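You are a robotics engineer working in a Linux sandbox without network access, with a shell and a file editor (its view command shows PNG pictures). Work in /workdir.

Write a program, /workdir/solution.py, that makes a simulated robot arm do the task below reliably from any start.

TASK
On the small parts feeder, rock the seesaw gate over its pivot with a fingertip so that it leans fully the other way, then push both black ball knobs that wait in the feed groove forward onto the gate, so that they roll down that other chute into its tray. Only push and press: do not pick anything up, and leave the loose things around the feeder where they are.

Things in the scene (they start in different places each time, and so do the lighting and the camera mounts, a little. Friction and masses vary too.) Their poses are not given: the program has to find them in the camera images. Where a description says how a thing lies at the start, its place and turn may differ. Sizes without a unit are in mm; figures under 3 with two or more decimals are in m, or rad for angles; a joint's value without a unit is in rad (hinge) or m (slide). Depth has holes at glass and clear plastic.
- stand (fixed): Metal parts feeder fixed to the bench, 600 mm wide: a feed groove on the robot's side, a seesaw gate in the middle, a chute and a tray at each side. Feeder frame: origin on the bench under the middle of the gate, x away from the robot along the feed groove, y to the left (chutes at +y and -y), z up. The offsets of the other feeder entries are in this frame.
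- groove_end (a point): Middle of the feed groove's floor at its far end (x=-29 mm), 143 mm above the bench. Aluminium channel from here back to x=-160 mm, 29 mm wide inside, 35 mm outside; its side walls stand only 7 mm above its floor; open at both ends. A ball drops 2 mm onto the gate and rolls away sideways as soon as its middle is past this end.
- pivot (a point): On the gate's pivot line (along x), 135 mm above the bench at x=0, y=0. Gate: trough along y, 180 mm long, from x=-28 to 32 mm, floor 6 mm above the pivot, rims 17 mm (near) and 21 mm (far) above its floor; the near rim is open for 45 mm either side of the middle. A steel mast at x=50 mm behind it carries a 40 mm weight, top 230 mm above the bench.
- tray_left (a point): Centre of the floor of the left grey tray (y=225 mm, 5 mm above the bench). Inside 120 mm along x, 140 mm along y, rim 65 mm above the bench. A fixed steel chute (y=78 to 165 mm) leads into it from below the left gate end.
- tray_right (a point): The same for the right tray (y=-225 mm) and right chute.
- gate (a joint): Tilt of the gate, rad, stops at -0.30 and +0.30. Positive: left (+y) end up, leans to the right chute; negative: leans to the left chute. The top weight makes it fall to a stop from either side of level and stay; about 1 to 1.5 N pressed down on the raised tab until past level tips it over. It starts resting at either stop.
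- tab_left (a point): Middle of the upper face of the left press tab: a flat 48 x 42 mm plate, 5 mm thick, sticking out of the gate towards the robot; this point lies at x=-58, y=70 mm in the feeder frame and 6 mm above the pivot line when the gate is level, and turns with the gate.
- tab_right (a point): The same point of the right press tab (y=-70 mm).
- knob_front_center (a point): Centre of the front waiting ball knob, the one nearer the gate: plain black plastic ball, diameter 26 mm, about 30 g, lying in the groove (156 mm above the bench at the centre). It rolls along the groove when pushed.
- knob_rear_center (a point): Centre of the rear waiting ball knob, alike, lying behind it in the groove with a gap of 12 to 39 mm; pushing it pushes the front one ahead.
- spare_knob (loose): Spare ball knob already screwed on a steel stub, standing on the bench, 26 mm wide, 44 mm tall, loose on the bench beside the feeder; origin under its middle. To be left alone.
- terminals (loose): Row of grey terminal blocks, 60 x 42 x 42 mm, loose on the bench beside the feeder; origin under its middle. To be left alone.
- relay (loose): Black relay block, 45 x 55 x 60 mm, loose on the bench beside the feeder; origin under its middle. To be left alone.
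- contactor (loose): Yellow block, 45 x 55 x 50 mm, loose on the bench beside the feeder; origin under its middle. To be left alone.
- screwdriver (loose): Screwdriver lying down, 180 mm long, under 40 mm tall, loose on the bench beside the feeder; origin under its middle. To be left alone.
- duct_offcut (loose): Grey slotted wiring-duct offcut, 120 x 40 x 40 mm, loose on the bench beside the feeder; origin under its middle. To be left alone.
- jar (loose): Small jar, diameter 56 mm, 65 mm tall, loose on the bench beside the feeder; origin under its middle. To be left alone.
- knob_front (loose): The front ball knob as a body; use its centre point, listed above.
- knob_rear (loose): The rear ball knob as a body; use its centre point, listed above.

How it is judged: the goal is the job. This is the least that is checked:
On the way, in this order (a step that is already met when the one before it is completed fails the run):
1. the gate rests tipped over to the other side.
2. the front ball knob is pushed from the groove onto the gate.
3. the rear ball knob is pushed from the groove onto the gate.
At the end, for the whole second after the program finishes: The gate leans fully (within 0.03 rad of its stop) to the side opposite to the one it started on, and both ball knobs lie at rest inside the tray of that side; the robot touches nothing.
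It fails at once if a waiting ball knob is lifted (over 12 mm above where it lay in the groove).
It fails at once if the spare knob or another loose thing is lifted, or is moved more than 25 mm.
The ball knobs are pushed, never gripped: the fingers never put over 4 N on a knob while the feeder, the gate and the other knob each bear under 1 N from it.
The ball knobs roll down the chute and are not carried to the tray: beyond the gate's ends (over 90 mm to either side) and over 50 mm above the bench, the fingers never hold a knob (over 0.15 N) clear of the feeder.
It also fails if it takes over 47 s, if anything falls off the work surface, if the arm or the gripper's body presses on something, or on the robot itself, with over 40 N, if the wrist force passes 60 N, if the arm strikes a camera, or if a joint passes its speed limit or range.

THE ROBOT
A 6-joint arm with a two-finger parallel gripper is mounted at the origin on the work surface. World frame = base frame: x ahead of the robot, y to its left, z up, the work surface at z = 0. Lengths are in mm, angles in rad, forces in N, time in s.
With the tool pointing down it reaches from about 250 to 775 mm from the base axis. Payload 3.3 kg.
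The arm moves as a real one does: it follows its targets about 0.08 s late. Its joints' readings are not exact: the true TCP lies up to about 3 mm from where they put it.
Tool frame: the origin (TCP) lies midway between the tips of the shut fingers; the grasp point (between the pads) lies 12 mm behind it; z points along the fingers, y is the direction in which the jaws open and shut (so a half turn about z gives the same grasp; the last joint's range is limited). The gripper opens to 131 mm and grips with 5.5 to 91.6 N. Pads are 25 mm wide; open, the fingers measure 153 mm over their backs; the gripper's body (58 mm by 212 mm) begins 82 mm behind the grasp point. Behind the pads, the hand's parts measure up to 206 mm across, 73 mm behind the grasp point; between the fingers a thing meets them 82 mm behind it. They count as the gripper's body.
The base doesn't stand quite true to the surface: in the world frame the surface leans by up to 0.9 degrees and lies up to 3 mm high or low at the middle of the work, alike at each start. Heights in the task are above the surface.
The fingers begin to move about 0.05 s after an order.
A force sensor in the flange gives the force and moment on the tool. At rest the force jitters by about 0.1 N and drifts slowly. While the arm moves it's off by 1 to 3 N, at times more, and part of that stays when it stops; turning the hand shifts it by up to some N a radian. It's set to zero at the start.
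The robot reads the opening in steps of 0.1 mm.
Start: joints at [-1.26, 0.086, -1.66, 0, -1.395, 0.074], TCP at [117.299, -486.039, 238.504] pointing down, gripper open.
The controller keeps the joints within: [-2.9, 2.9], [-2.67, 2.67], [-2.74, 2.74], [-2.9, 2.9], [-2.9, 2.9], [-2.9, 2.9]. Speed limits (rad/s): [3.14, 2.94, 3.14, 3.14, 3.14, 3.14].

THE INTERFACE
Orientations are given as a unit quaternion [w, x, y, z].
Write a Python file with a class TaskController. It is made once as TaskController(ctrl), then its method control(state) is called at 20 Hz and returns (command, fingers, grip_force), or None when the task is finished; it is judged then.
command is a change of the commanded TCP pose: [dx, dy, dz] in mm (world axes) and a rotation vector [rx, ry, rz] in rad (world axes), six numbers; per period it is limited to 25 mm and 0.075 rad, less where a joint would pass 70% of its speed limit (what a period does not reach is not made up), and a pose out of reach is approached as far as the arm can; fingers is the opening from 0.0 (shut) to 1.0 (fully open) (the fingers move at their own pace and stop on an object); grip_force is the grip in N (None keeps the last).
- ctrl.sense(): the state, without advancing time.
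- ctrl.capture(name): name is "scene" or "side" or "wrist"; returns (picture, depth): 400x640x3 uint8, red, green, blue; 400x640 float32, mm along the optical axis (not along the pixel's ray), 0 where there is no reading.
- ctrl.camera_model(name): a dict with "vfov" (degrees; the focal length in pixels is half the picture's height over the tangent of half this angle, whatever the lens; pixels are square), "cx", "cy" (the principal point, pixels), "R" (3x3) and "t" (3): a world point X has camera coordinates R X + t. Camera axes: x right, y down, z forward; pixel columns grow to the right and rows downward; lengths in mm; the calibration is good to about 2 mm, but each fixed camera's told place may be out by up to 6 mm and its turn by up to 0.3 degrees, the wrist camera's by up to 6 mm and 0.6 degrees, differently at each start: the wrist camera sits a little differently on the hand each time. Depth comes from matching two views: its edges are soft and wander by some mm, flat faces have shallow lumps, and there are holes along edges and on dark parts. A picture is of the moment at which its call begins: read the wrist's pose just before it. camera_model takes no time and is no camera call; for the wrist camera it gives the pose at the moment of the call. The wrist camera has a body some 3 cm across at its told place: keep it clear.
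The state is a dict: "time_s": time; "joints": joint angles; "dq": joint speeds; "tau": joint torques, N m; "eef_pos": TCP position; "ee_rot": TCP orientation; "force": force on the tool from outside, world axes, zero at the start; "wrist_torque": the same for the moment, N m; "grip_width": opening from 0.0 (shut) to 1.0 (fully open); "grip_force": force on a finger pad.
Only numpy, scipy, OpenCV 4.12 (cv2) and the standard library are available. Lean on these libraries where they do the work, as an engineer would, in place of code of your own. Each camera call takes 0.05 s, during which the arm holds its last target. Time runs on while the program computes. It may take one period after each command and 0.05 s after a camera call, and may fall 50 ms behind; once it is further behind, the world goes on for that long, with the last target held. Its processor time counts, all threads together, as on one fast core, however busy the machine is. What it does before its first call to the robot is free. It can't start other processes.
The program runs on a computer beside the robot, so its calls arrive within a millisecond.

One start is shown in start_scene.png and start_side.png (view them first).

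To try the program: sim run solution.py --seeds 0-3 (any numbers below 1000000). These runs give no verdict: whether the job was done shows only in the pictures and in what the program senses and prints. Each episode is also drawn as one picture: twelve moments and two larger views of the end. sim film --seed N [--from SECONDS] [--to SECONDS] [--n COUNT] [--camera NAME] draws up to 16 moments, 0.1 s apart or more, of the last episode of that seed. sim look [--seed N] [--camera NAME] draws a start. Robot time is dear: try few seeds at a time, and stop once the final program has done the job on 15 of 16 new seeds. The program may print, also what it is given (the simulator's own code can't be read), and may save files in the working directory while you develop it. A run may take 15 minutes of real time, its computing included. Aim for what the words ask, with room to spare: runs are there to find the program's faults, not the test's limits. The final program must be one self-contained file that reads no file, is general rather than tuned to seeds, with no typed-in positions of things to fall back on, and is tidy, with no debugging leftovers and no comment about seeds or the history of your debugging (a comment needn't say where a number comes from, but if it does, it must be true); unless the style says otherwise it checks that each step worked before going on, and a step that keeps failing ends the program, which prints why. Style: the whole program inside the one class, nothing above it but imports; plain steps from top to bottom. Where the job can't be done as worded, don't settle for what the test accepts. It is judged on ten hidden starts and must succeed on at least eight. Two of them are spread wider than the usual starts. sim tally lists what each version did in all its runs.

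View /workdir/start_scene.png

View /workdir/start_side.png

```bash
cd /workdir; ls -la; sim --help; sim run --help; sim look --help; sim film --help; nproc; python3 -c "import matplotlib; print('mpl')"
```

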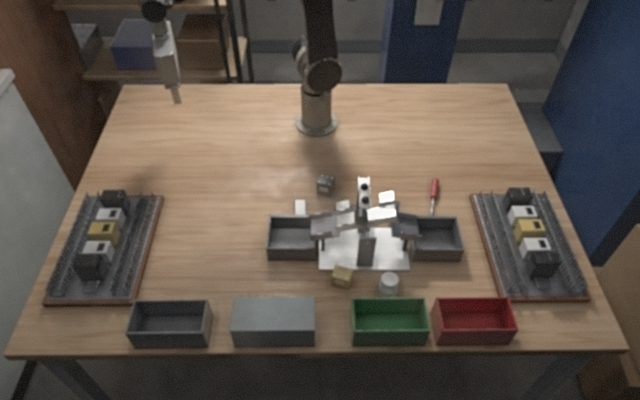

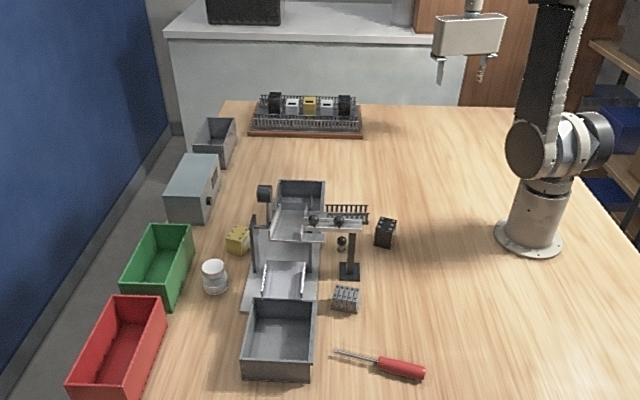

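```text
total 708
drwxr-xr-x  3 agent agent   4096 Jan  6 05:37 .
drwxr-xr-x 23 root  root    4096 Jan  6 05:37 ..
drwxr-xr-x  2 agent agent   4096 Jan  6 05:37 pics
-rw-r--r--  1 agent agent 332898 Jan  1  1970 start_scene.png
-rw-r--r--  1 agent agent 376598 Jan  1  1970 start_side.png
usage: sim [-h] {run,look,film,tally} ...

positional arguments:
  {run,look,film,tally}

options:
  -h, --help            show this help message and exit
usage: sim run [-h] [--seeds SEEDS] [--film] program

positional arguments:
  program

options:
  -h, --help     show this help message and exit
  --seeds SEEDS
  --film
usage: sim look [-h] [--seed SEED] [--camera CAMERA]

options:
  -h, --help       show this help message and exit
  --seed SEED
  --camera CAMERA
usage: sim film [-h] [--seed SEED] [--from START] [--to STOP] [--n N]
                [--camera CAMERA]

options:
  -h, --help       show this help message and exit
  --seed SEED
  --from START
  --to STOP
  --n N
  --camera CAMERA
4
Traceback (most recent call last):
  File "<string>", line 1, in <module>
    import matplotlib; print('mpl')
    ^^^^^^^^^^^^^^^^^
ModuleNotFoundError: No module named 'matplotlib'
```

```bash
cd /workdir; ls -la . pics; sim tally; for s in 1 2 3 4 5 6; do sim look --seed $s --camera side; done; sim look --seed 1 --camera wrist; ls pics
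```

```text
.:
total 708
drwxr-xr-x  3 agent agent   4096 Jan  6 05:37 .
drwxr-xr-x 23 root  root    4096 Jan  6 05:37 ..
drwxr-xr-x  2 agent agent   4096 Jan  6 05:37 pics
-rw-r--r--  1 agent agent 332898 Jan  1  1970 start_scene.png
-rw-r--r--  1 agent agent 376598 Jan  1  1970 start_side.png

pics:
total 8
drwxr-xr-x 2 agent agent 4096 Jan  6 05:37 .
drwxr-xr-x 3 agent agent 4096 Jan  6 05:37 ..
no runs yet
picture: /workdir/pics/look_1.png
picture: /workdir/pics/look_2.png
picture: /workdir/pics/look_3.png
picture: /workdir/pics/look_4.png
picture: /workdir/pics/look_5.png
picture: /workdir/pics/look_6.png
picture: /workdir/pics/look_7.png
look_1.png
look_2.png
look_3.png
look_4.png
look_5.png
look_6.png
look_7.png
```

```bash
cd /workdir; python3 -c "
import cv2,numpy as np
im=[cv2.imread(f'pics/look_{i}.png') for i in range(1,7)]
print(im[0].shape)
cv2.imwrite('pics/m.png',np.vstack([np.hstack(im[i:i+2]) for i in (0,2,4)]))"
```

View /workdir/pics/m.png

View /workdir/pics/look_7.png

```text
(400, 640, 3)
```

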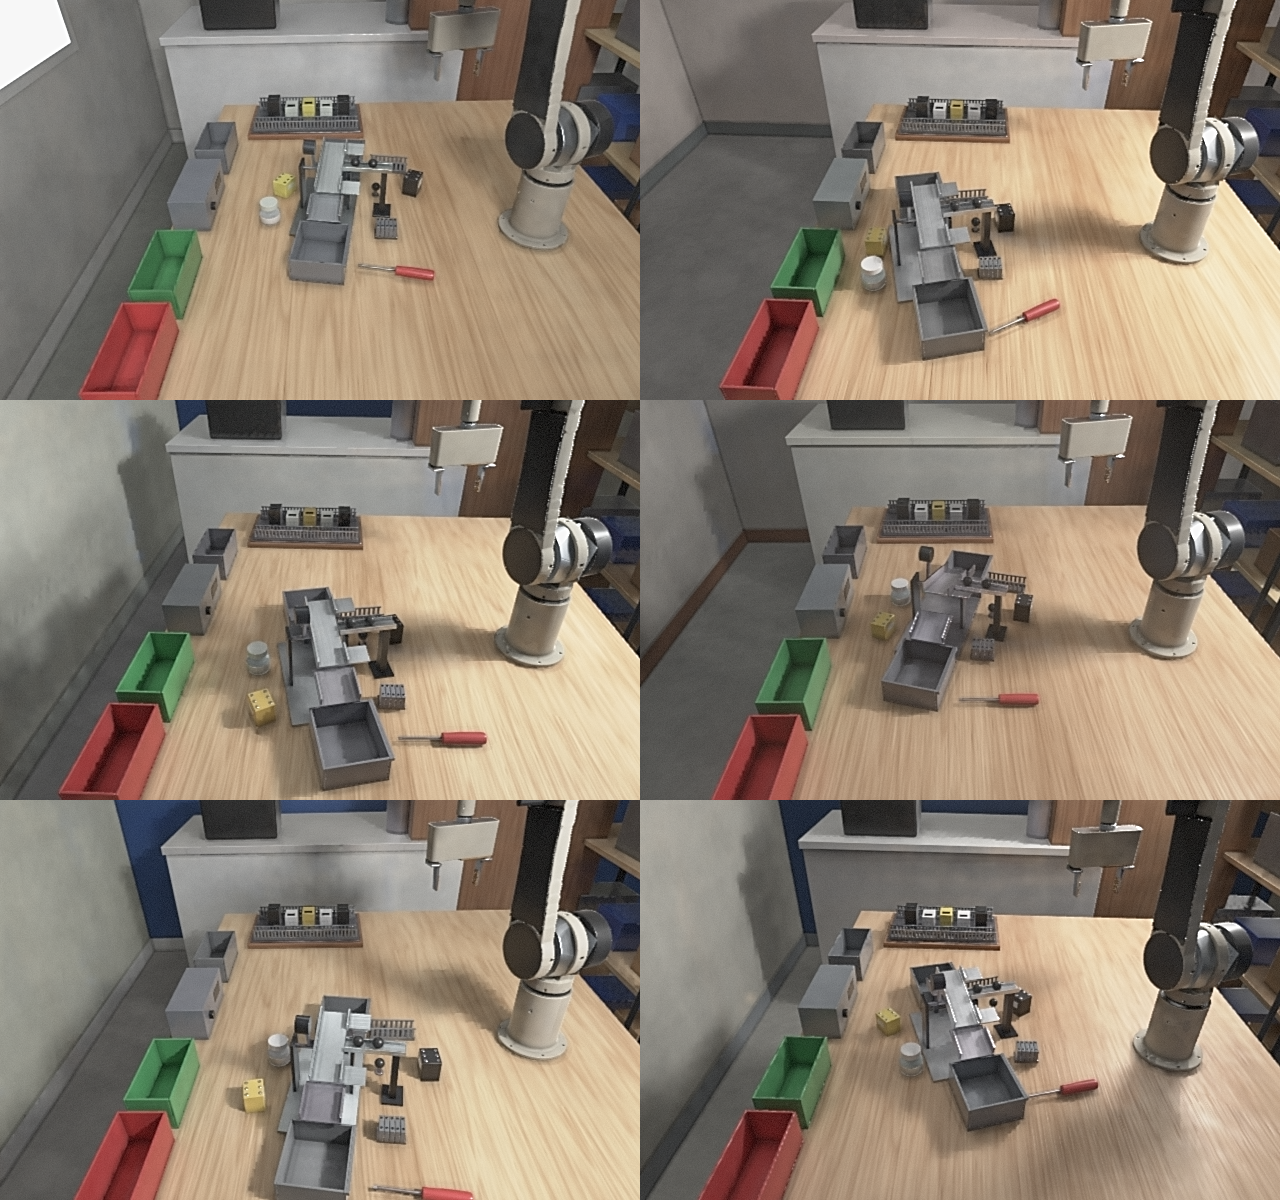

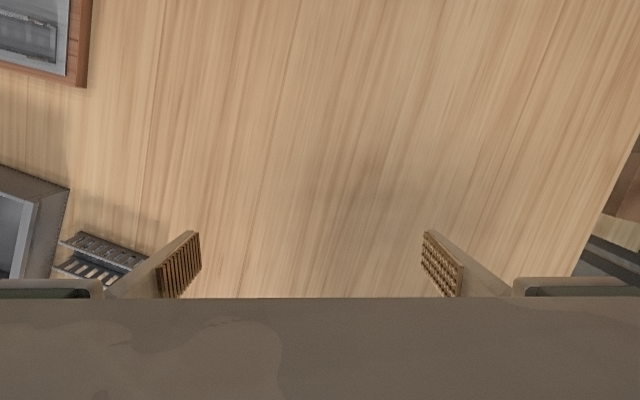

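```bash
cd /workdir; mkdir -p data; cat > probe.py <<'E'
import numpy as np, pickle, time
from scipy.spatial.transform import Rotation as Rot
class TaskController:
    def __init__(s, ctrl):
        s.c=ctrl; s.g=s.run(); s.d={}
    def control(s, st):
        s.st=st
        return next(s.g,None)
    def cap(s,k,n):
        m=s.c.camera_model(n); st=s.c.sense(); s.d[k]=(m,st)+tuple(s.c.capture(n))
    def go(s,p,R,f=0):
        p0,R0=s.p.copy(),s.R; rv=(R*R0.inv()).as_rotvec()
        n=int(max(np.linalg.norm(p-p0)/12,np.linalg.norm(rv)/.04,8))
        u0=0
        for i in range(1,n+1):
            u=i/n;u=3*u*u-2*u**3
            yield np.r_[(p-p0)*(u-u0),rv*(u-u0)],f,20
            u0=u
        s.p,s.R=p,R
        for i in range(8): yield np.zeros(6),f,20
        print(s.st)
    def run(s):
        st=s.st; print(st)
        s.p=np.array(st['eef_pos']); s.R=Rot.from_quat(np.roll(st['ee_rot'],-1)); print(s.R.as_matrix())
        for n in ('scene','side','wrist'):
            s.cap(n,n); m=s.d[n][0]; print(n,m,-np.array(m['R']).T@m['t'])
        print('cam in tool',s.R.inv().apply(-np.array(m['R']).T@m['t']-s.p), s.R.as_matrix().T@np.array(m['R']).T)
        M=s.R.as_matrix(); 
        yaw=np.arctan2(M[1,0],M[0,0]); print(yaw)
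        sg=1 if abs(yaw+1.3)<1.5 else -1
        R=Rot.from_matrix(np.diag([sg,-sg,-1.]))
        yield from s.go(np.array([330,-280,330.]),Rot.from_euler('z',-.7)*R)
        yield from s.go(np.array([400,0,330.]),R)
        for n in ('scene','side','wrist'): s.cap(n+'1',n)
        yield from s.go(np.array([420,0,260.]),R)
        for n in ('scene','side','wrist'): s.cap(n+'2',n)
        pickle.dump(s.d,open('data/p%d.pkl'%(time.time()*1000%1e9),'wb'))
E
sim run probe.py --seeds 1-2; ls data pics
```

```text
seed 1: ran (5.8 s)
  peaks (forces smoothed over 0.04 s; joint_speed as a share of its limit): {'wrist_N': 2.7, 'joint_speed': 0.3}
  printed:
    {'time_s': 0.0, 'joints': array([-1.25999545e+00,  8.65114880e-02, -1.66078847e+00,  1.05255348e-04,
           -1.39519038e+00,  7.40074783e-02]), 'dq': array([-0.00035766,  0.00052965, -0.00291922, -0.00083941,  0.00314217,
            0.00240197]), 'tau': array([-6.98104554e-02, -2.27924515e+01,  1.90238151e+01, -9.98833214e-01,
           -3.44177716e-02,  6.57631455e-03]), 'eef_pos': array([ 117.26634837, -485.81288031,  238.06687941]), 'ee_rot': array([-2.93799560e-04,  7.85674406e-01, -6.18640060e-01, -3.43252391e-04]), 'force': array([0., 0., 0.]), 'wrist_torque': array([0.0102284 , 0.00681854, 0.00385417]), 'grip_force': 0.0, 'grip_width': 0.9998932764140877}
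    [[ 2.34568716e-01 -9.72099525e-01 -1.75856881e-04]
     [-9.72099122e-01 -2.34568779e-01  8.86360949e-04]
     [-9.02881591e-04 -3.69622295e-05 -9.99999592e-01]]
    scene {'vfov': 45.546825708733124, 'cx': 320.8066070759942, 'cy': 207.71419126483252, 'R': array([[ 0.05833174,  0.99829303, -0.00290315],
           [ 0.76225111, -0.04641698, -0.64561499],
           [-0.6446477 ,  0.03544692, -0.76365755]]), 't': array([ -51.64194872, -349.7885949 , 1914.48762921])} [1503.80915485  -32.54501407 1236.0342561 ]
    side {'vfov': 47.254852363791024, 'cx': 320.797303812124, 'cy': 198.33255089808, 'R': array([[-0.99960248, -0.00542276, -0.02766731],
           [ 0.01960622,  0.57149379, -0.82037213],
           [ 0.02026038, -0.82058847, -0.57116029]]), 't': array([ 559.19292244,   79.0116183 , 1214.76299405])} [532.80995386 954.69822433 774.11468503]
    wrist {'vfov': 62.97807491509668, 'cx': 314.60321148139093, 'cy': 200.188345329278, 'R': array([[-9.72097079e-01, -2.34578751e-01,  2.81754303e-04],
           [-2.27546572e-01,  9.43246177e-01,  2.41886764e-01],
           [-5.70072587e-02,  2.35073304e-01, -9.70304444e-01]]), 't': array([  2.1432451 , 453.91936638, 546.76091678])} [ 136.54057895 -556.18384283  420.72685683]
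    cam in tool [  72.76376204   -2.23639118 -182.72566642] [[ 9.98024815e-06 -9.70522483e-01 -2.41010602e-01]
     [ 9.99999949e-01 -6.71302114e-05  3.11735776e-04]
     [-3.18725672e-04 -2.41010593e-01  9.70522433e-01]]
    -1.3340213468425184
    {'time_s': 1.8, 'joints': array([-6.17310174e-01, -1.05490821e-01, -1.65523720e+00,  1.27139412e-04,
           -1.59109830e+00,  8.13811246e-02]), 'dq': array([-1.46939213e-03,  2.73346216e-03,  4.81894532e-03, -1.04885744e-03,
           -1.38931086e-05,  7.84040074e-04]), 'tau': array([-3.38670716, -4.03253763, 25.65070659, -1.33743839, -1.99627562,
            0.34462636]), 'eef_pos': array([ 330.17158992, -279.64531539,  330.2049472 ]), 'ee_rot': array([ 3.77330631e-05,  9.39597269e-01, -3.42281795e-01,  3.77470548e-04]), 'force': array([0.95380419, 1.69122401, 0.2723952 ]), 'wrist_torque': array([0.00339952, 0.00248593, 0.03353107]), 'grip_force': 0.0, 'grip_width': 0.00384204909284952}
    {'time_s': 3.4, 'joints': array([ 9.21971807e-02, -1.90594727e-01, -1.72929743e+00,  8.97497959e-05,
           -1.60285883e+00,  9.19579359e-02]), 'dq': array([-0.00091418, -0.00037993,  0.0064821 ,  0.00112499,  0.00633707,
            0.00282019]), 'tau': array([-1.51344931e-02, -4.58040420e-01,  2.56579178e+01, -1.65174635e+00,
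            1.91860019e+00,  3.32863110e-01]), 'eef_pos': array([ 3.99462272e+02, -1.52262030e-01,  3.30503395e+02]), 'ee_rot': array([-4.60925964e-05,  9.99999992e-01,  1.21061630e-04,  1.13709427e-05]), 'force': array([0.85298779, 3.82226434, 0.35124223]), 'wrist_torque': array([0.00858691, 0.00192395, 0.05677357]), 'grip_force': 0.0, 'grip_width': 0.00384204909284952}
    {'time_s': 4.35, 'joints': array([ 8.81804483e-02, -1.26664892e-01, -1.82311289e+00,  1.13812870e-04,
           -1.44531966e+00,  8.79879744e-02]), 'dq': array([-0.00406109, -0.01230346, -0.00172074, -0.00062802, -0.00022503,
           -0.00077768]), 'tau': array([ -6.76111907, -27.869433  ,  15.54800105,  -1.9955432 ,
             1.92228229,  -0.34682   ]), 'eef_pos': array([4.20549725e+02, 1.16002430e-01, 2.60129098e+02]), 'ee_rot': array([-4.85419446e-05,  9.99999991e-01,  8.91102966e-05, -9.21295428e-05]), 'force': array([0.67187859, 4.3474254 , 0.18352383]), 'wrist_torque': array([0.01472415, 0.00669139, 0.0767462 ]), 'grip_force': 0.0, 'grip_width': 0.00384204909284952}
seed 2: ran (5.8 s)
  peaks (forces smoothed over 0.04 s; joint_speed as a share of its limit): {'wrist_N': 2.7, 'joint_speed': 0.3}
  printed:
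    {'time_s': 0.0, 'joints': array([-1.25997532e+00,  8.65120000e-02, -1.66077885e+00,  1.18749927e-04,
           -1.39520665e+00,  7.40194790e-02]), 'dq': array([-0.00069868, -0.00117777,  0.00115509,  0.0002611 ,  0.00181708,
           -0.00199503]), 'tau': array([-7.13110716e-02, -2.27986540e+01,  1.90200575e+01, -1.00001847e+00,
           -4.15549062e-02, -5.04496230e-03]), 'eef_pos': array([ 117.28002828, -485.8075231 ,  238.07042903]), 'ee_rot': array([-3.01305287e-04,  7.85676189e-01, -6.18637792e-01, -3.42515925e-04]), 'force': array([0., 0., 0.]), 'wrist_torque': array([-0.00015702,  0.00148596,  0.00112055]), 'grip_force': 0.0, 'grip_width': 0.9998932764140877}
    [[ 2.34574330e-01 -9.72098172e-01 -1.65415538e-04]
     [-9.72097759e-01 -2.34574383e-01  8.97243370e-04]
     [-9.11010887e-04 -4.96701884e-05 -9.99999584e-01]]
    scene {'vfov': 45.546825708733124, 'cx': 320.8066070759942, 'cy': 207.71419126483252, 'R': array([[ 0.03216438,  0.99919234, -0.02408565],
           [ 0.76886415, -0.04013275, -0.63815145],
           [-0.63860267,  0.00200715, -0.76953402]]), 't': array([ -13.83211382, -364.83771294, 1940.38673179])} [1520.09168265   -4.71565    1260.03872641]
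    side {'vfov': 47.254852363791024, 'cx': 320.797303812124, 'cy': 198.33255089808, 'R': array([[-0.99904591, -0.04319245, -0.00645653],
           [-0.019627  ,  0.57612133, -0.81712851],
           [ 0.03901353, -0.81622217, -0.57641939]]), 't': array([ 574.92286997,  108.22227947, 1220.72113634])} [528.87378344 958.86281366 795.7908561 ]
    wrist {'vfov': 62.97807491509668, 'cx': 314.60321148139093, 'cy': 200.188345329278, 'R': array([[-9.72097079e-01, -2.34578751e-01,  2.81754303e-04],
           [-2.27546572e-01,  9.43246177e-01,  2.41886764e-01],
           [-5.70072587e-02,  2.35073304e-01, -9.70304444e-01]]), 't': array([  2.15181794, 453.91011076, 546.76332272])} [ 136.54694366 -556.17366707  420.73142773]
    cam in tool [  72.7558885    -2.23231122 -182.72724528] [[ 4.20072256e-06 -9.70524442e-01 -2.41002714e-01]
     [ 9.99999945e-01 -7.57982532e-05  3.22671800e-04]
     [-3.31428454e-04 -2.41002702e-01  9.70524388e-01]]
    -1.3340155696048375
    {'time_s': 1.8, 'joints': array([-6.17333226e-01, -1.05545624e-01, -1.65524811e+00,  1.10725905e-04,
           -1.59108179e+00,  8.13897456e-02]), 'dq': array([ 0.00044224,  0.00573817,  0.00885528, -0.00048108,  0.00046173,
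            0.00092467]), 'tau': array([-3.38979774, -4.03154274, 25.60469625, -1.34777207, -1.97772122,
            0.3589206 ]), 'eef_pos': array([ 330.16121064, -279.65714425,  330.22425271]), 'ee_rot': array([ 5.36447764e-05,  9.39591780e-01, -3.42296830e-01,  4.04422032e-04]), 'force': array([-0.29220023,  0.2960477 , -0.09928781]), 'wrist_torque': array([ 0.01093787, -0.00268343, -0.00019238]), 'grip_force': 0.0, 'grip_width': 0.00384204909284952}
    {'time_s': 3.4, 'joints': array([ 9.21956125e-02, -1.90657391e-01, -1.72934020e+00,  1.00219109e-04,
           -1.60286084e+00,  9.19751860e-02]), 'dq': array([-1.77011840e-04, -1.86186192e-03,  4.34490002e-03, -7.13498449e-06,
            7.16422747e-03,  9.97579771e-04]), 'tau': array([-1.26694429e-02, -4.57225198e-01,  2.56485895e+01, -1.68663161e+00,
            1.90864447e+00,  3.33507359e-01]), 'eef_pos': array([ 3.99443854e+02, -1.50931169e-01,  3.30507604e+02]), 'ee_rot': array([-5.21248180e-05,  9.99999992e-01,  1.11820928e-04,  1.97945534e-05]), 'force': array([-0.11470937,  0.90295771,  0.0615604 ]), 'wrist_torque': array([ 0.00268235, -0.00697294,  0.0070639 ]), 'grip_force': 0.0, 'grip_width': 0.00384204909284952}
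    {'time_s': 4.35, 'joints': array([ 8.81733181e-02, -1.26698539e-01, -1.82316493e+00,  1.16047050e-04,
           -1.44530201e+00,  8.79876463e-02]), 'dq': array([-3.79279107e-03, -1.29756208e-02,  1.33549416e-05, -1.43549428e-04,
           -1.61194385e-03, -1.05122887e-04]), 'tau': array([ -6.7576424 , -27.86034951,  15.53494277,  -2.06062058,
             1.91686433,  -0.33388394]), 'eef_pos': array([4.20535280e+02, 1.12501744e-01, 2.60118707e+02]), 'ee_rot': array([-4.96138486e-05,  9.99999991e-01,  8.55683273e-05, -9.25926975e-05]), 'force': array([-0.04370631,  1.24909958,  0.19465122]), 'wrist_torque': array([-0.02346786,  0.01234045,  0.00995807]), 'grip_force': 0.0, 'grip_width': 0.00384204909284952}
seed 1 drawn, picture: /workdir/pics/film_2_1.png
seed 2 drawn, picture: /workdir/pics/film_2_2.png
2 run
data:
p215477946.pkl

pics:
film_2_1.png
film_2_2.png
look_1.png
look_2.png
look_3.png
look_4.png
look_5.png
look_6.png
look_7.png
m.png
```

```bash
cd /workdir; cat > viz.py <<'E'
import pickle,glob,cv2,numpy as np
def cloud(m,d):
    f=200/np.tan(np.radians(m['vfov'])/2); v,u=np.mgrid[:400,:640]
    P=np.stack([(u-m['cx'])/f*d,(v-m['cy'])/f*d,d],-1)
    return (P-m['t'])@m['R']
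def col(e,lo=-10,hi=240):
    m,st,im,d=e; z=cloud(m,d)[...,2]
    c=cv2.applyColorMap(np.clip((z-lo)/(hi-lo)*255,0,255).astype('u1'),cv2.COLORMAP_TURBO); c[d==0]=0
    return np.hstack([im[...,::-1],c])
E
python3 -c "
from viz import *
D=pickle.load(open(glob.glob('data/*')[0],'rb'))
cv2.imwrite('pics/m.png',np.vstack([col(D[k]) for k in ('scene','side','wrist1','wrist2')]))
cv2.imwrite('pics/n.png',np.hstack([cv2.resize(D['side2'][2][0:250,250:450,::-1],None,fx=4,fy=4),cv2.resize(D['scene2'][2][50:300,220:420,::-1],None,fx=4,fy=4)]))"
```

View /workdir/pics/m.png

View /workdir/pics/n.png

View /workdir/pics/film_2_2.png

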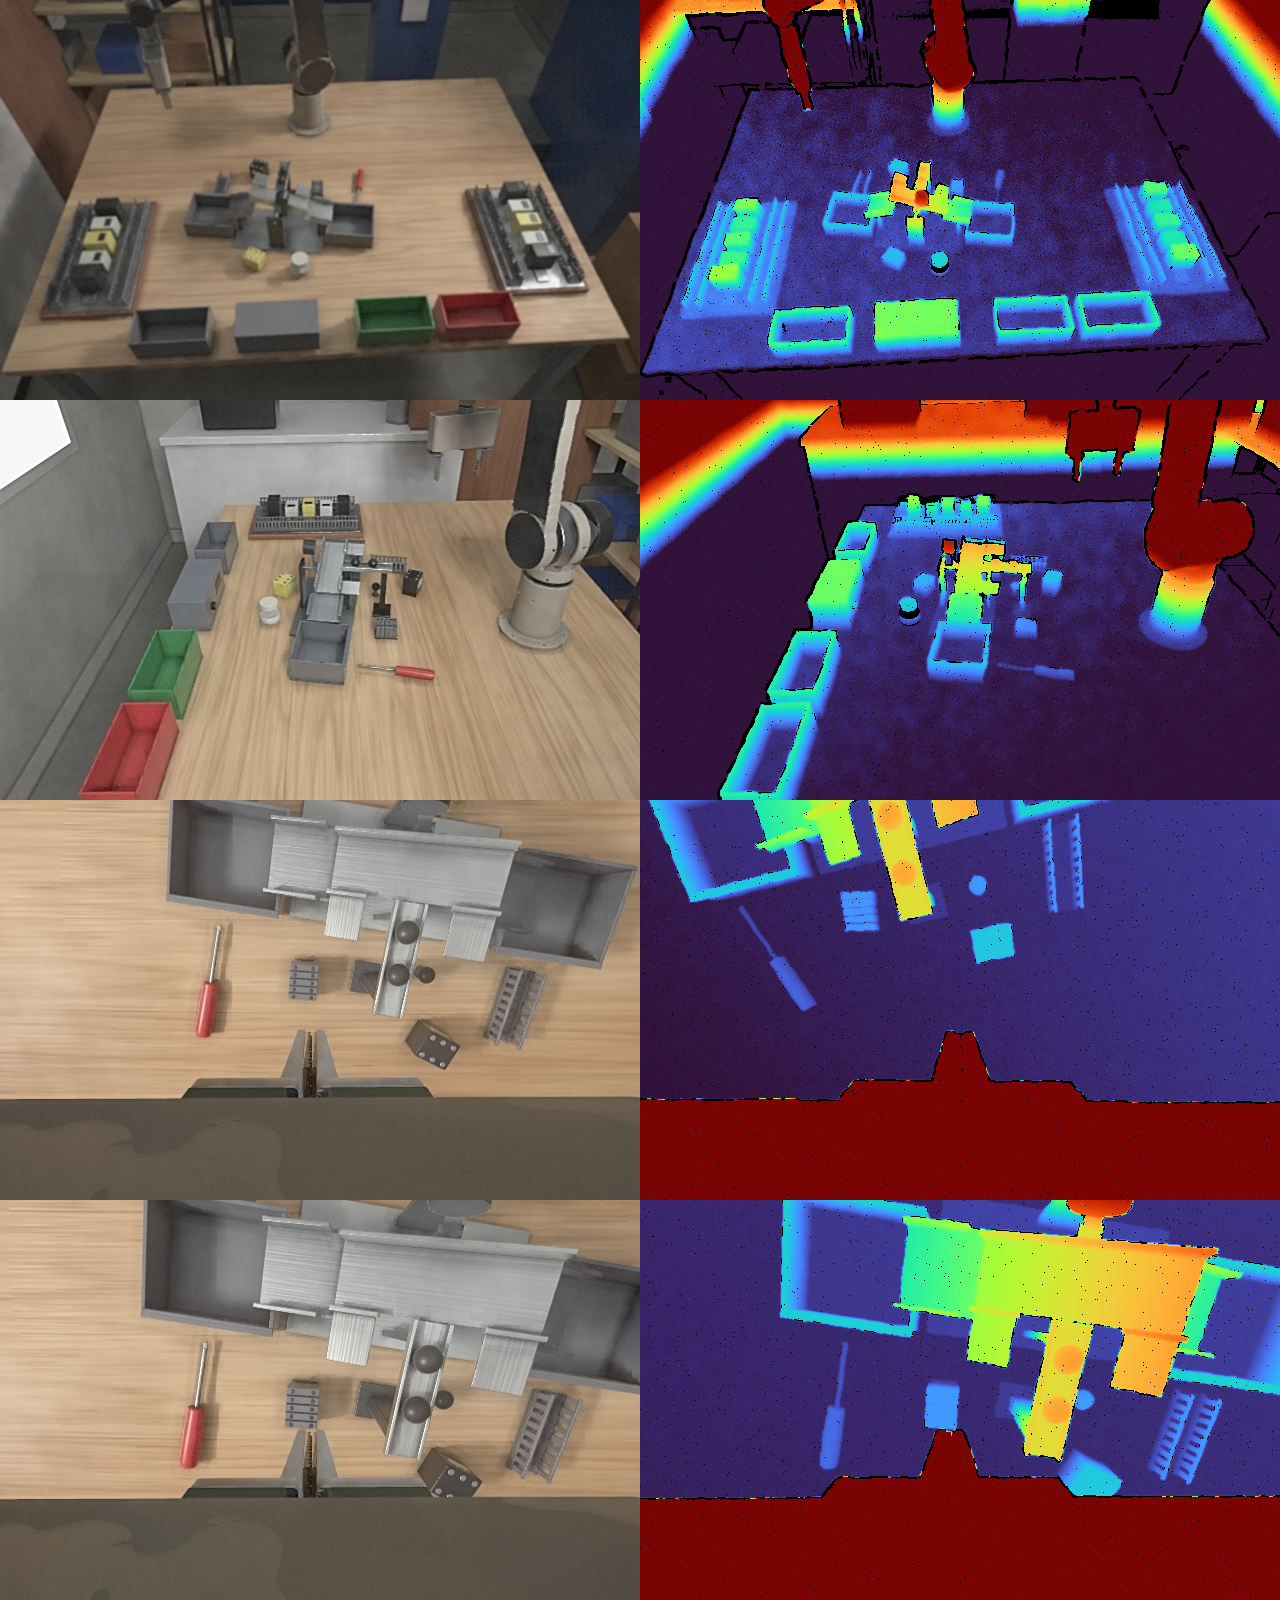

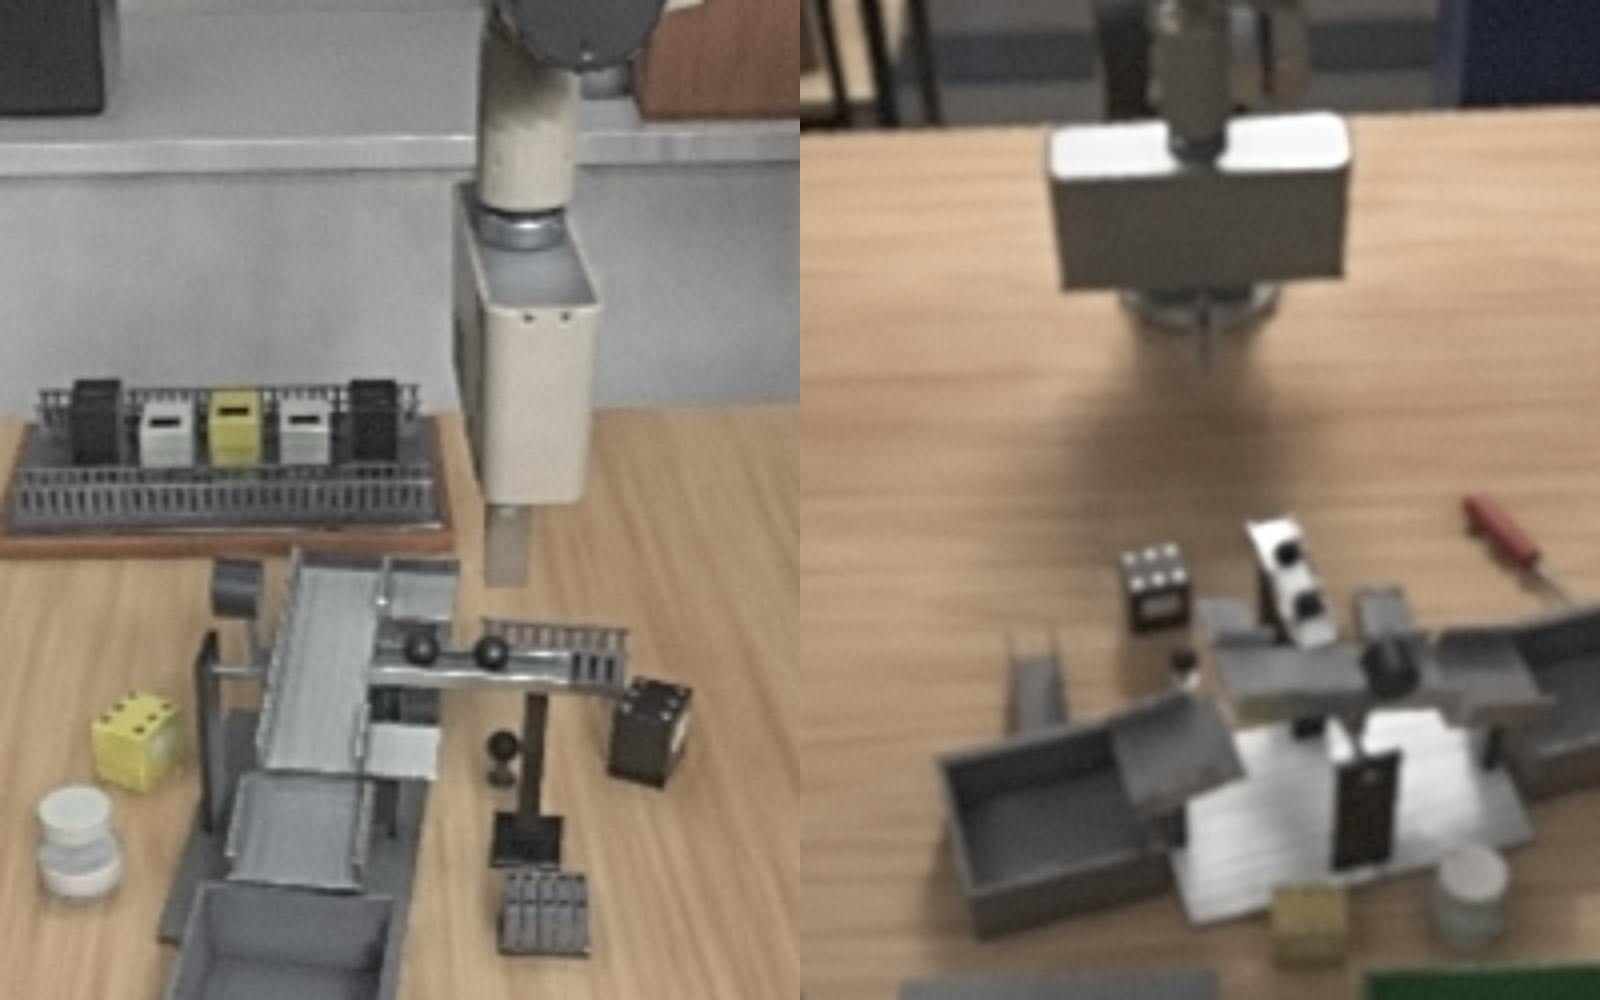

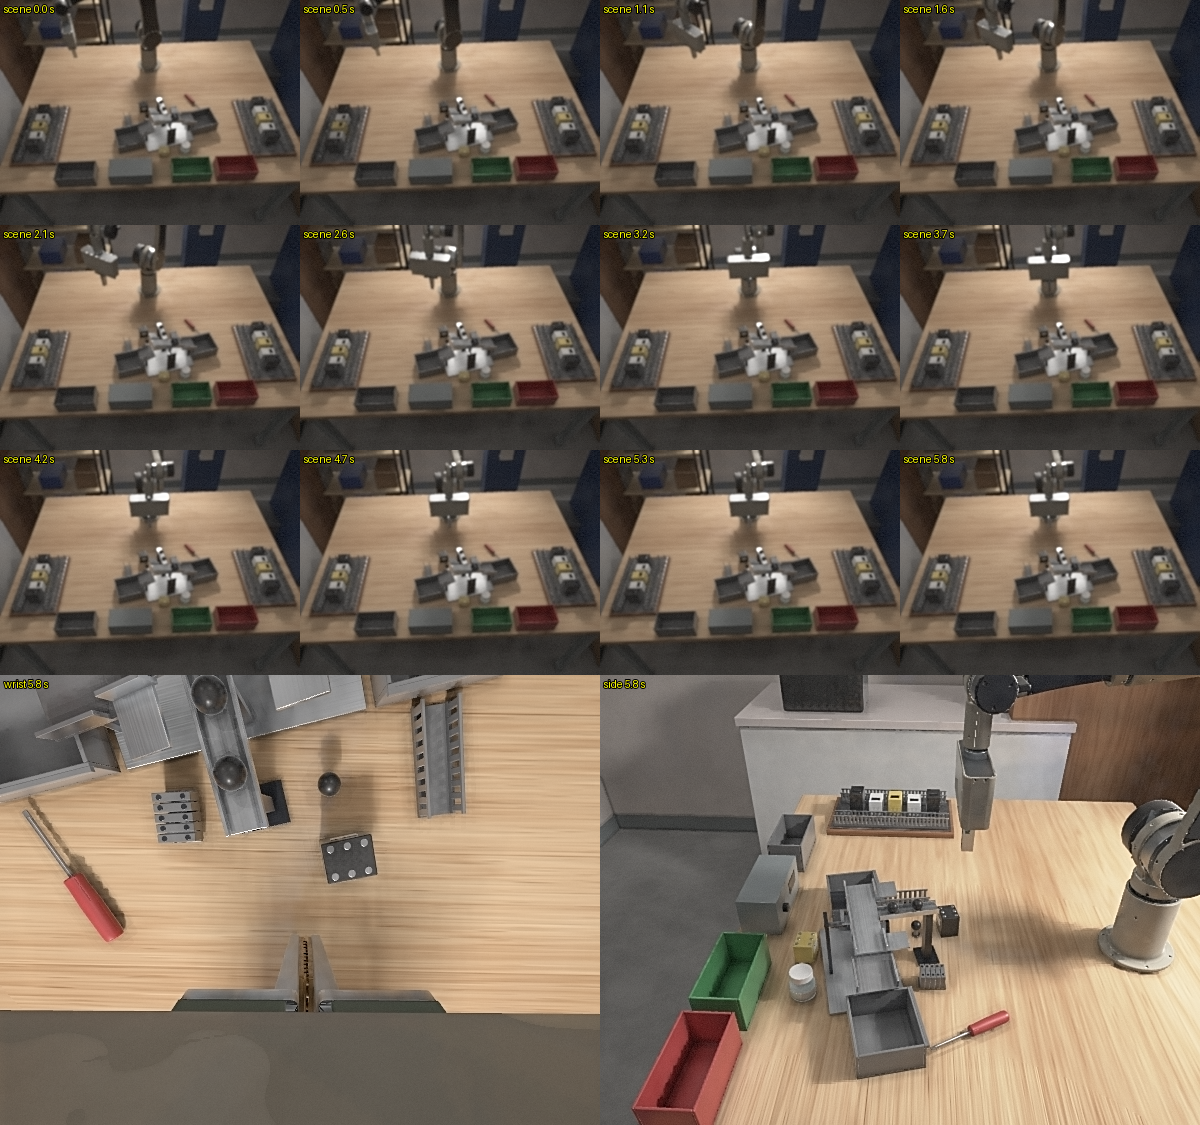

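```bash
cd /workdir; cat > t1.py <<'E'
from viz import *
from scipy.optimize import least_squares
from scipy.spatial.transform import Rotation as Rot
np.set_printoptions(precision=2,suppress=True,linewidth=200)
D=pickle.load(open(glob.glob('data/p*')[0],'rb'))
m,st,im,d=D['wrist2']; P=cloud(m,d)
T=Rot.from_quat(np.roll(st['ee_rot'],-1)).inv().apply(P[d>0]-st['eef_pos'])
F=T[(abs(T[:,0])<30)&(abs(T[:,1])<30)&(T[:,2]<20)&(T[:,2]>-80)]
for z in range(-70,14,3):
    s=F[(F[:,2]>=z)&(F[:,2]<z+3)]
    if len(s): print(z,len(s),np.percentile(s[:,0],[5,50,95]),np.percentile(s[:,1],[1,50,99]))
print(d[226:240,294:326:2].round().astype(int))
def box(p,lo,hi):
    q=abs(p-(np.add(lo,hi))/2)-np.subtract(hi,lo)/2
    return np.linalg.norm(np.maximum(q,0),axis=1)+np.minimum(q.max(1),0)
B=P[(d>0)&(abs(P[...,2])<15)][::10]
for t in (8,4,2,2):
    c=np.linalg.lstsq(np.c_[B[:,:2],np.ones(len(B))],B[:,2],rcond=None)[0]; r=B[:,2]-B[:,:2]@c[:2]-c[2]; B=B[abs(r)<t]
print(c,r.std())
L=Rot.from_rotvec([c[1],-c[0],0])
def loc(p,v): return (L*Rot.from_euler('z',v[3])).inv().apply(p-v[:3])
def res(v,p):
    q=loc(p,v); g=Rot.from_euler('x',-v[4]).apply(q-[0,0,135]); q[:,1]=abs(q[:,1]); g[:,1]=abs(g[:,1])
    return np.min([box(q,(-160,-17.5,139),(-29,17.5,143)),box(q,(-160,14.5,139),(-29,17.5,150)),box(g,(-28,-90,2),(32,90,6)),box(g,(32,-90,2),(35,90,27)),box(g,(-31,45,2),(-28,90,23)),box(g,(-82,49,1),(-30,91,6))],0)
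p=P[(d>0)&(P[...,2]>118)&(P[...,2]<195)][::7]
v=np.array([550,-85,0,-.15,-.3])
for fs in (8,1.5): v=least_squares(res,v,args=(p,),loss='cauchy',f_scale=fs,x_scale=[1,1,1,.01,.01]).x; print(v,v[3:]*1000,np.mean(abs(res(v,p))<3), c@[v[0],v[1],1])
q=loc(P[d>0],v); q=q[(q[:,2]>90)&(q[:,2]<240)]; q=q[np.argsort(q[:,2])]
I=np.zeros((1100,1300,3),'u1'); C=cv2.applyColorMap(np.clip((q[:,2]-100)/90*255,0,255).astype('u1')[:,None],cv2.COLORMAP_TURBO)[:,0]
for a,cc in zip(q,C): cv2.circle(I,(int(650-a[1]*4),int(350-a[0]*4)),2,cc.tolist(),-1)
for x0,x1,y0,y1 in [(-160,-29,-17.5,17.5),(-28,32,-86,86),(-82,-34,-85,-45),(-82,-34,48.6,88.7)]: cv2.rectangle(I,(int(650-y0*4),int(350-x0*4)),(int(650-y1*4),int(350-x1*4)),(255,255,255))
I[700:1100,0:400]=cv2.resize(im[215:315,260:360,::-1],None,fx=4,fy=4,interpolation=cv2.INTER_CUBIC)
cv2.imwrite('pics/m.png',I)
s=q[(q[:,0]>-155)&(q[:,0]<-135)]
for y in range(-22,22,2):
    k=s[(s[:,1]>=y)&(s[:,1]<y+2)]
    if len(k): print(y,len(k),np.median(k[:,2]).round(1),end=' | ')
s=q[abs(q[:,1])<3];print()
for y in range(-166,-20,2):
    k=s[(s[:,0]>=y)&(s[:,0]<y+2)]
    if len(k): print(y,np.median(k[:,2]).round(1),end=' | ')
E
python3 t1.py
```

View /workdir/pics/m.png

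```text
-70 11 [ 5.91  9.16 12.95] [-9.24 -7.82 -7.12]
-67 37 [ 5.83 11.25 12.87] [-15.85  -7.58   5.06]
-64 41 [ 2.07 10.58 11.72] [-14.7   -7.68  24.03]
-61 130 [ 1.07  9.99 10.55] [-15.33  -1.61   6.27]
-58 143 [ 6.44  9.98 10.46] [-15.71  -7.53  14.92]
-55 139 [ 0.52  9.95 10.58] [-15.25  -7.28  10.26]
-52 343 [-4.26  5.34 10.22] [-14.5   -5.16   6.12]
-49 253 [-4.11  8.59 10.26] [-14.9   -4.69   6.79]
-46 145 [ 2.63  9.78 10.34] [-15.48  -4.32   5.35]
-43 118 [ 7.33  9.86 10.47] [-18.28  -4.81   6.32]
-40 117 [ 5.71  9.98 10.65] [-16.3   -3.42   7.58]
-37 107 [ 7.3   9.87 10.46] [-14.58  -4.89   6.23]
-34 92 [ 7.3   9.81 10.62] [-14.98  -3.97   6.18]
-31 81 [ 6.39  9.77 10.46] [-15.61  -3.99   7.88]
-28 79 [ 7.56  9.69 10.4 ] [-13.36  -4.04   6.53]
-25 71 [ 5.69  9.6  10.27] [-15.25  -4.59   6.  ]
-22 60 [ 7.67  9.59 10.08] [-12.99  -5.16   5.14]
-19 72 [ 7.57  9.51 10.21] [-16.41  -4.94   3.57]
-16 52 [7.45 9.46 9.96] [-12.87  -5.52   5.17]
-13 54 [ 8.53  9.57 10.29] [-13.61  -6.39   2.18]
-10 51 [ 3.86  9.52 10.21] [-17.47  -4.2    4.84]
-7 39 [ 6.92  9.57 10.04] [-16.59  -5.96   2.44]
-4 15 [6.39 8.8  9.87] [-12.92  -7.15   3.19]
-1 9 [-11.76   8.68   8.83] [-17.73  -0.17   9.53]
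2 3 [4.44 5.79 6.17] [-13.78  -3.13  -2.55]
5 8 [-5.94  6.33  6.93] [-11.68  -7.14   8.02]
8 6 [-1.6   3.28  6.07] [-15.72 -12.49  -3.98]
11 4 [-15.84   0.38   3.36] [-15.01  -6.02   9.93]
[[424 426 426 423 426 424 424 423 421 423 424 438 467 469 467 467]
 [435 435 436 429 430 428 426 425 424 423 424 441 467 468 468 469]
 [463 462 431 400 392 405 434 430 429 429 426   0 468 469 466 469]
 [470 456   0   0   0   0 445 459 453 449 428   0   0   0   0 468]
 [470   0 211 201 201 211 381 467 467 465 434   0   0   0   0 453]
 [469   0 190 189 189 192 278 374 400   0   0 200 193 192   0   0]
 [456   0 186 187 188 187 202 209 240 262   0 191 189 188 189   0]
 [428 204 186 186 185 186 189 187 209 211 198 186 186 187 186   0]
 [  0 192 182 183 184 184 187 187 206 204 188 184 185 184 184   0]
 [  0 183 182 182 183 183 186 185 201 200 187 183 183 184 183   0]
 [  0 180 181 181 180 182 183 184 189 190 184 183 181 181 181   0]
 [  0 178 179 180 180 181 182 182 183 183 182 180 180   0 179 192]
 [219 179 177 179 178 179 179 180 181 182 181 180 180 176 178 184]
 [210 176 177 178 177 177 179 179 179 180 179 177 174 176 176 177]]
[ 0.01 -0.01 -4.24] 0.8217079464963503
[ 521.43 -111.2     2.71   -0.16   -0.26] [-161.41 -262.49] 0.894973743435859 -0.4451558093462151
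[ 520.65 -109.47    2.12   -0.16   -0.26] [-158.47 -263.49] 0.9017254313578394 -0.4589456059381076
-22 9 136.3 | -20 1 138.3 | -18 8 144.9 | -16 54 146.6 | -14 76 141.4 | -12 39 140.2 | -10 38 139.9 | -8 39 140.0 | -6 40 139.8 | -4 35 140.0 | -2 45 139.8 | 0 40 139.9 | 2 35 139.9 | 4 39 140.1 | 6 37 140.1 | 8 41 140.0 | 10 36 140.1 | 12 28 140.9 | 14 102 114.0 | 16 79 145.0 | 18 18 142.6 | 
-162 132.8 | -160 139.5 | -158 139.9 | -156 140.2 | -154 140.4 | -152 139.7 | -150 140.2 | -148 139.5 | -146 139.9 | -144 140.1 | -142 139.7 | -140 139.8 | -138 139.5 | -136 139.6 | -134 139.8 | -132 140.0 | -130 140.1 | -128 140.1 | -126 140.9 | -124 147.7 | -122 154.5 | -120 159.7 | -118 161.8 | -116 163.9 | -114 164.5 | -112 165.4 | -110 165.8 | -108 165.6 | -106 165.0 | -104 164.5 | -102 163.5 | -100 161.7 | -98 155.3 | -96 139.6 | -94 140.3 | -92 140.0 | -90 139.0 | -88 139.7 | -86 139.8 | -84 139.8 | -82 139.9 | -80 139.9 | -78 141.5 | -76 149.8 | -74 158.0 | -72 161.6 | -70 162.9 | -68 164.5 | -66 165.2 | -64 165.5 | -62 165.5 | -60 165.6 | -58 164.7 | -56 163.7 | -54 162.3 | -52 160.1 | -50 147.7 | -48 140.2 | -46 139.7 | -44 139.9 | -42 140.1 | -40 140.0 | -38 139.8 | -36 139.8 | -34 139.7 | -32 139.4 | -30 134.8 | -28 137.5 | -26 137.9 | -24 138.1 | -22 138.3 |
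```

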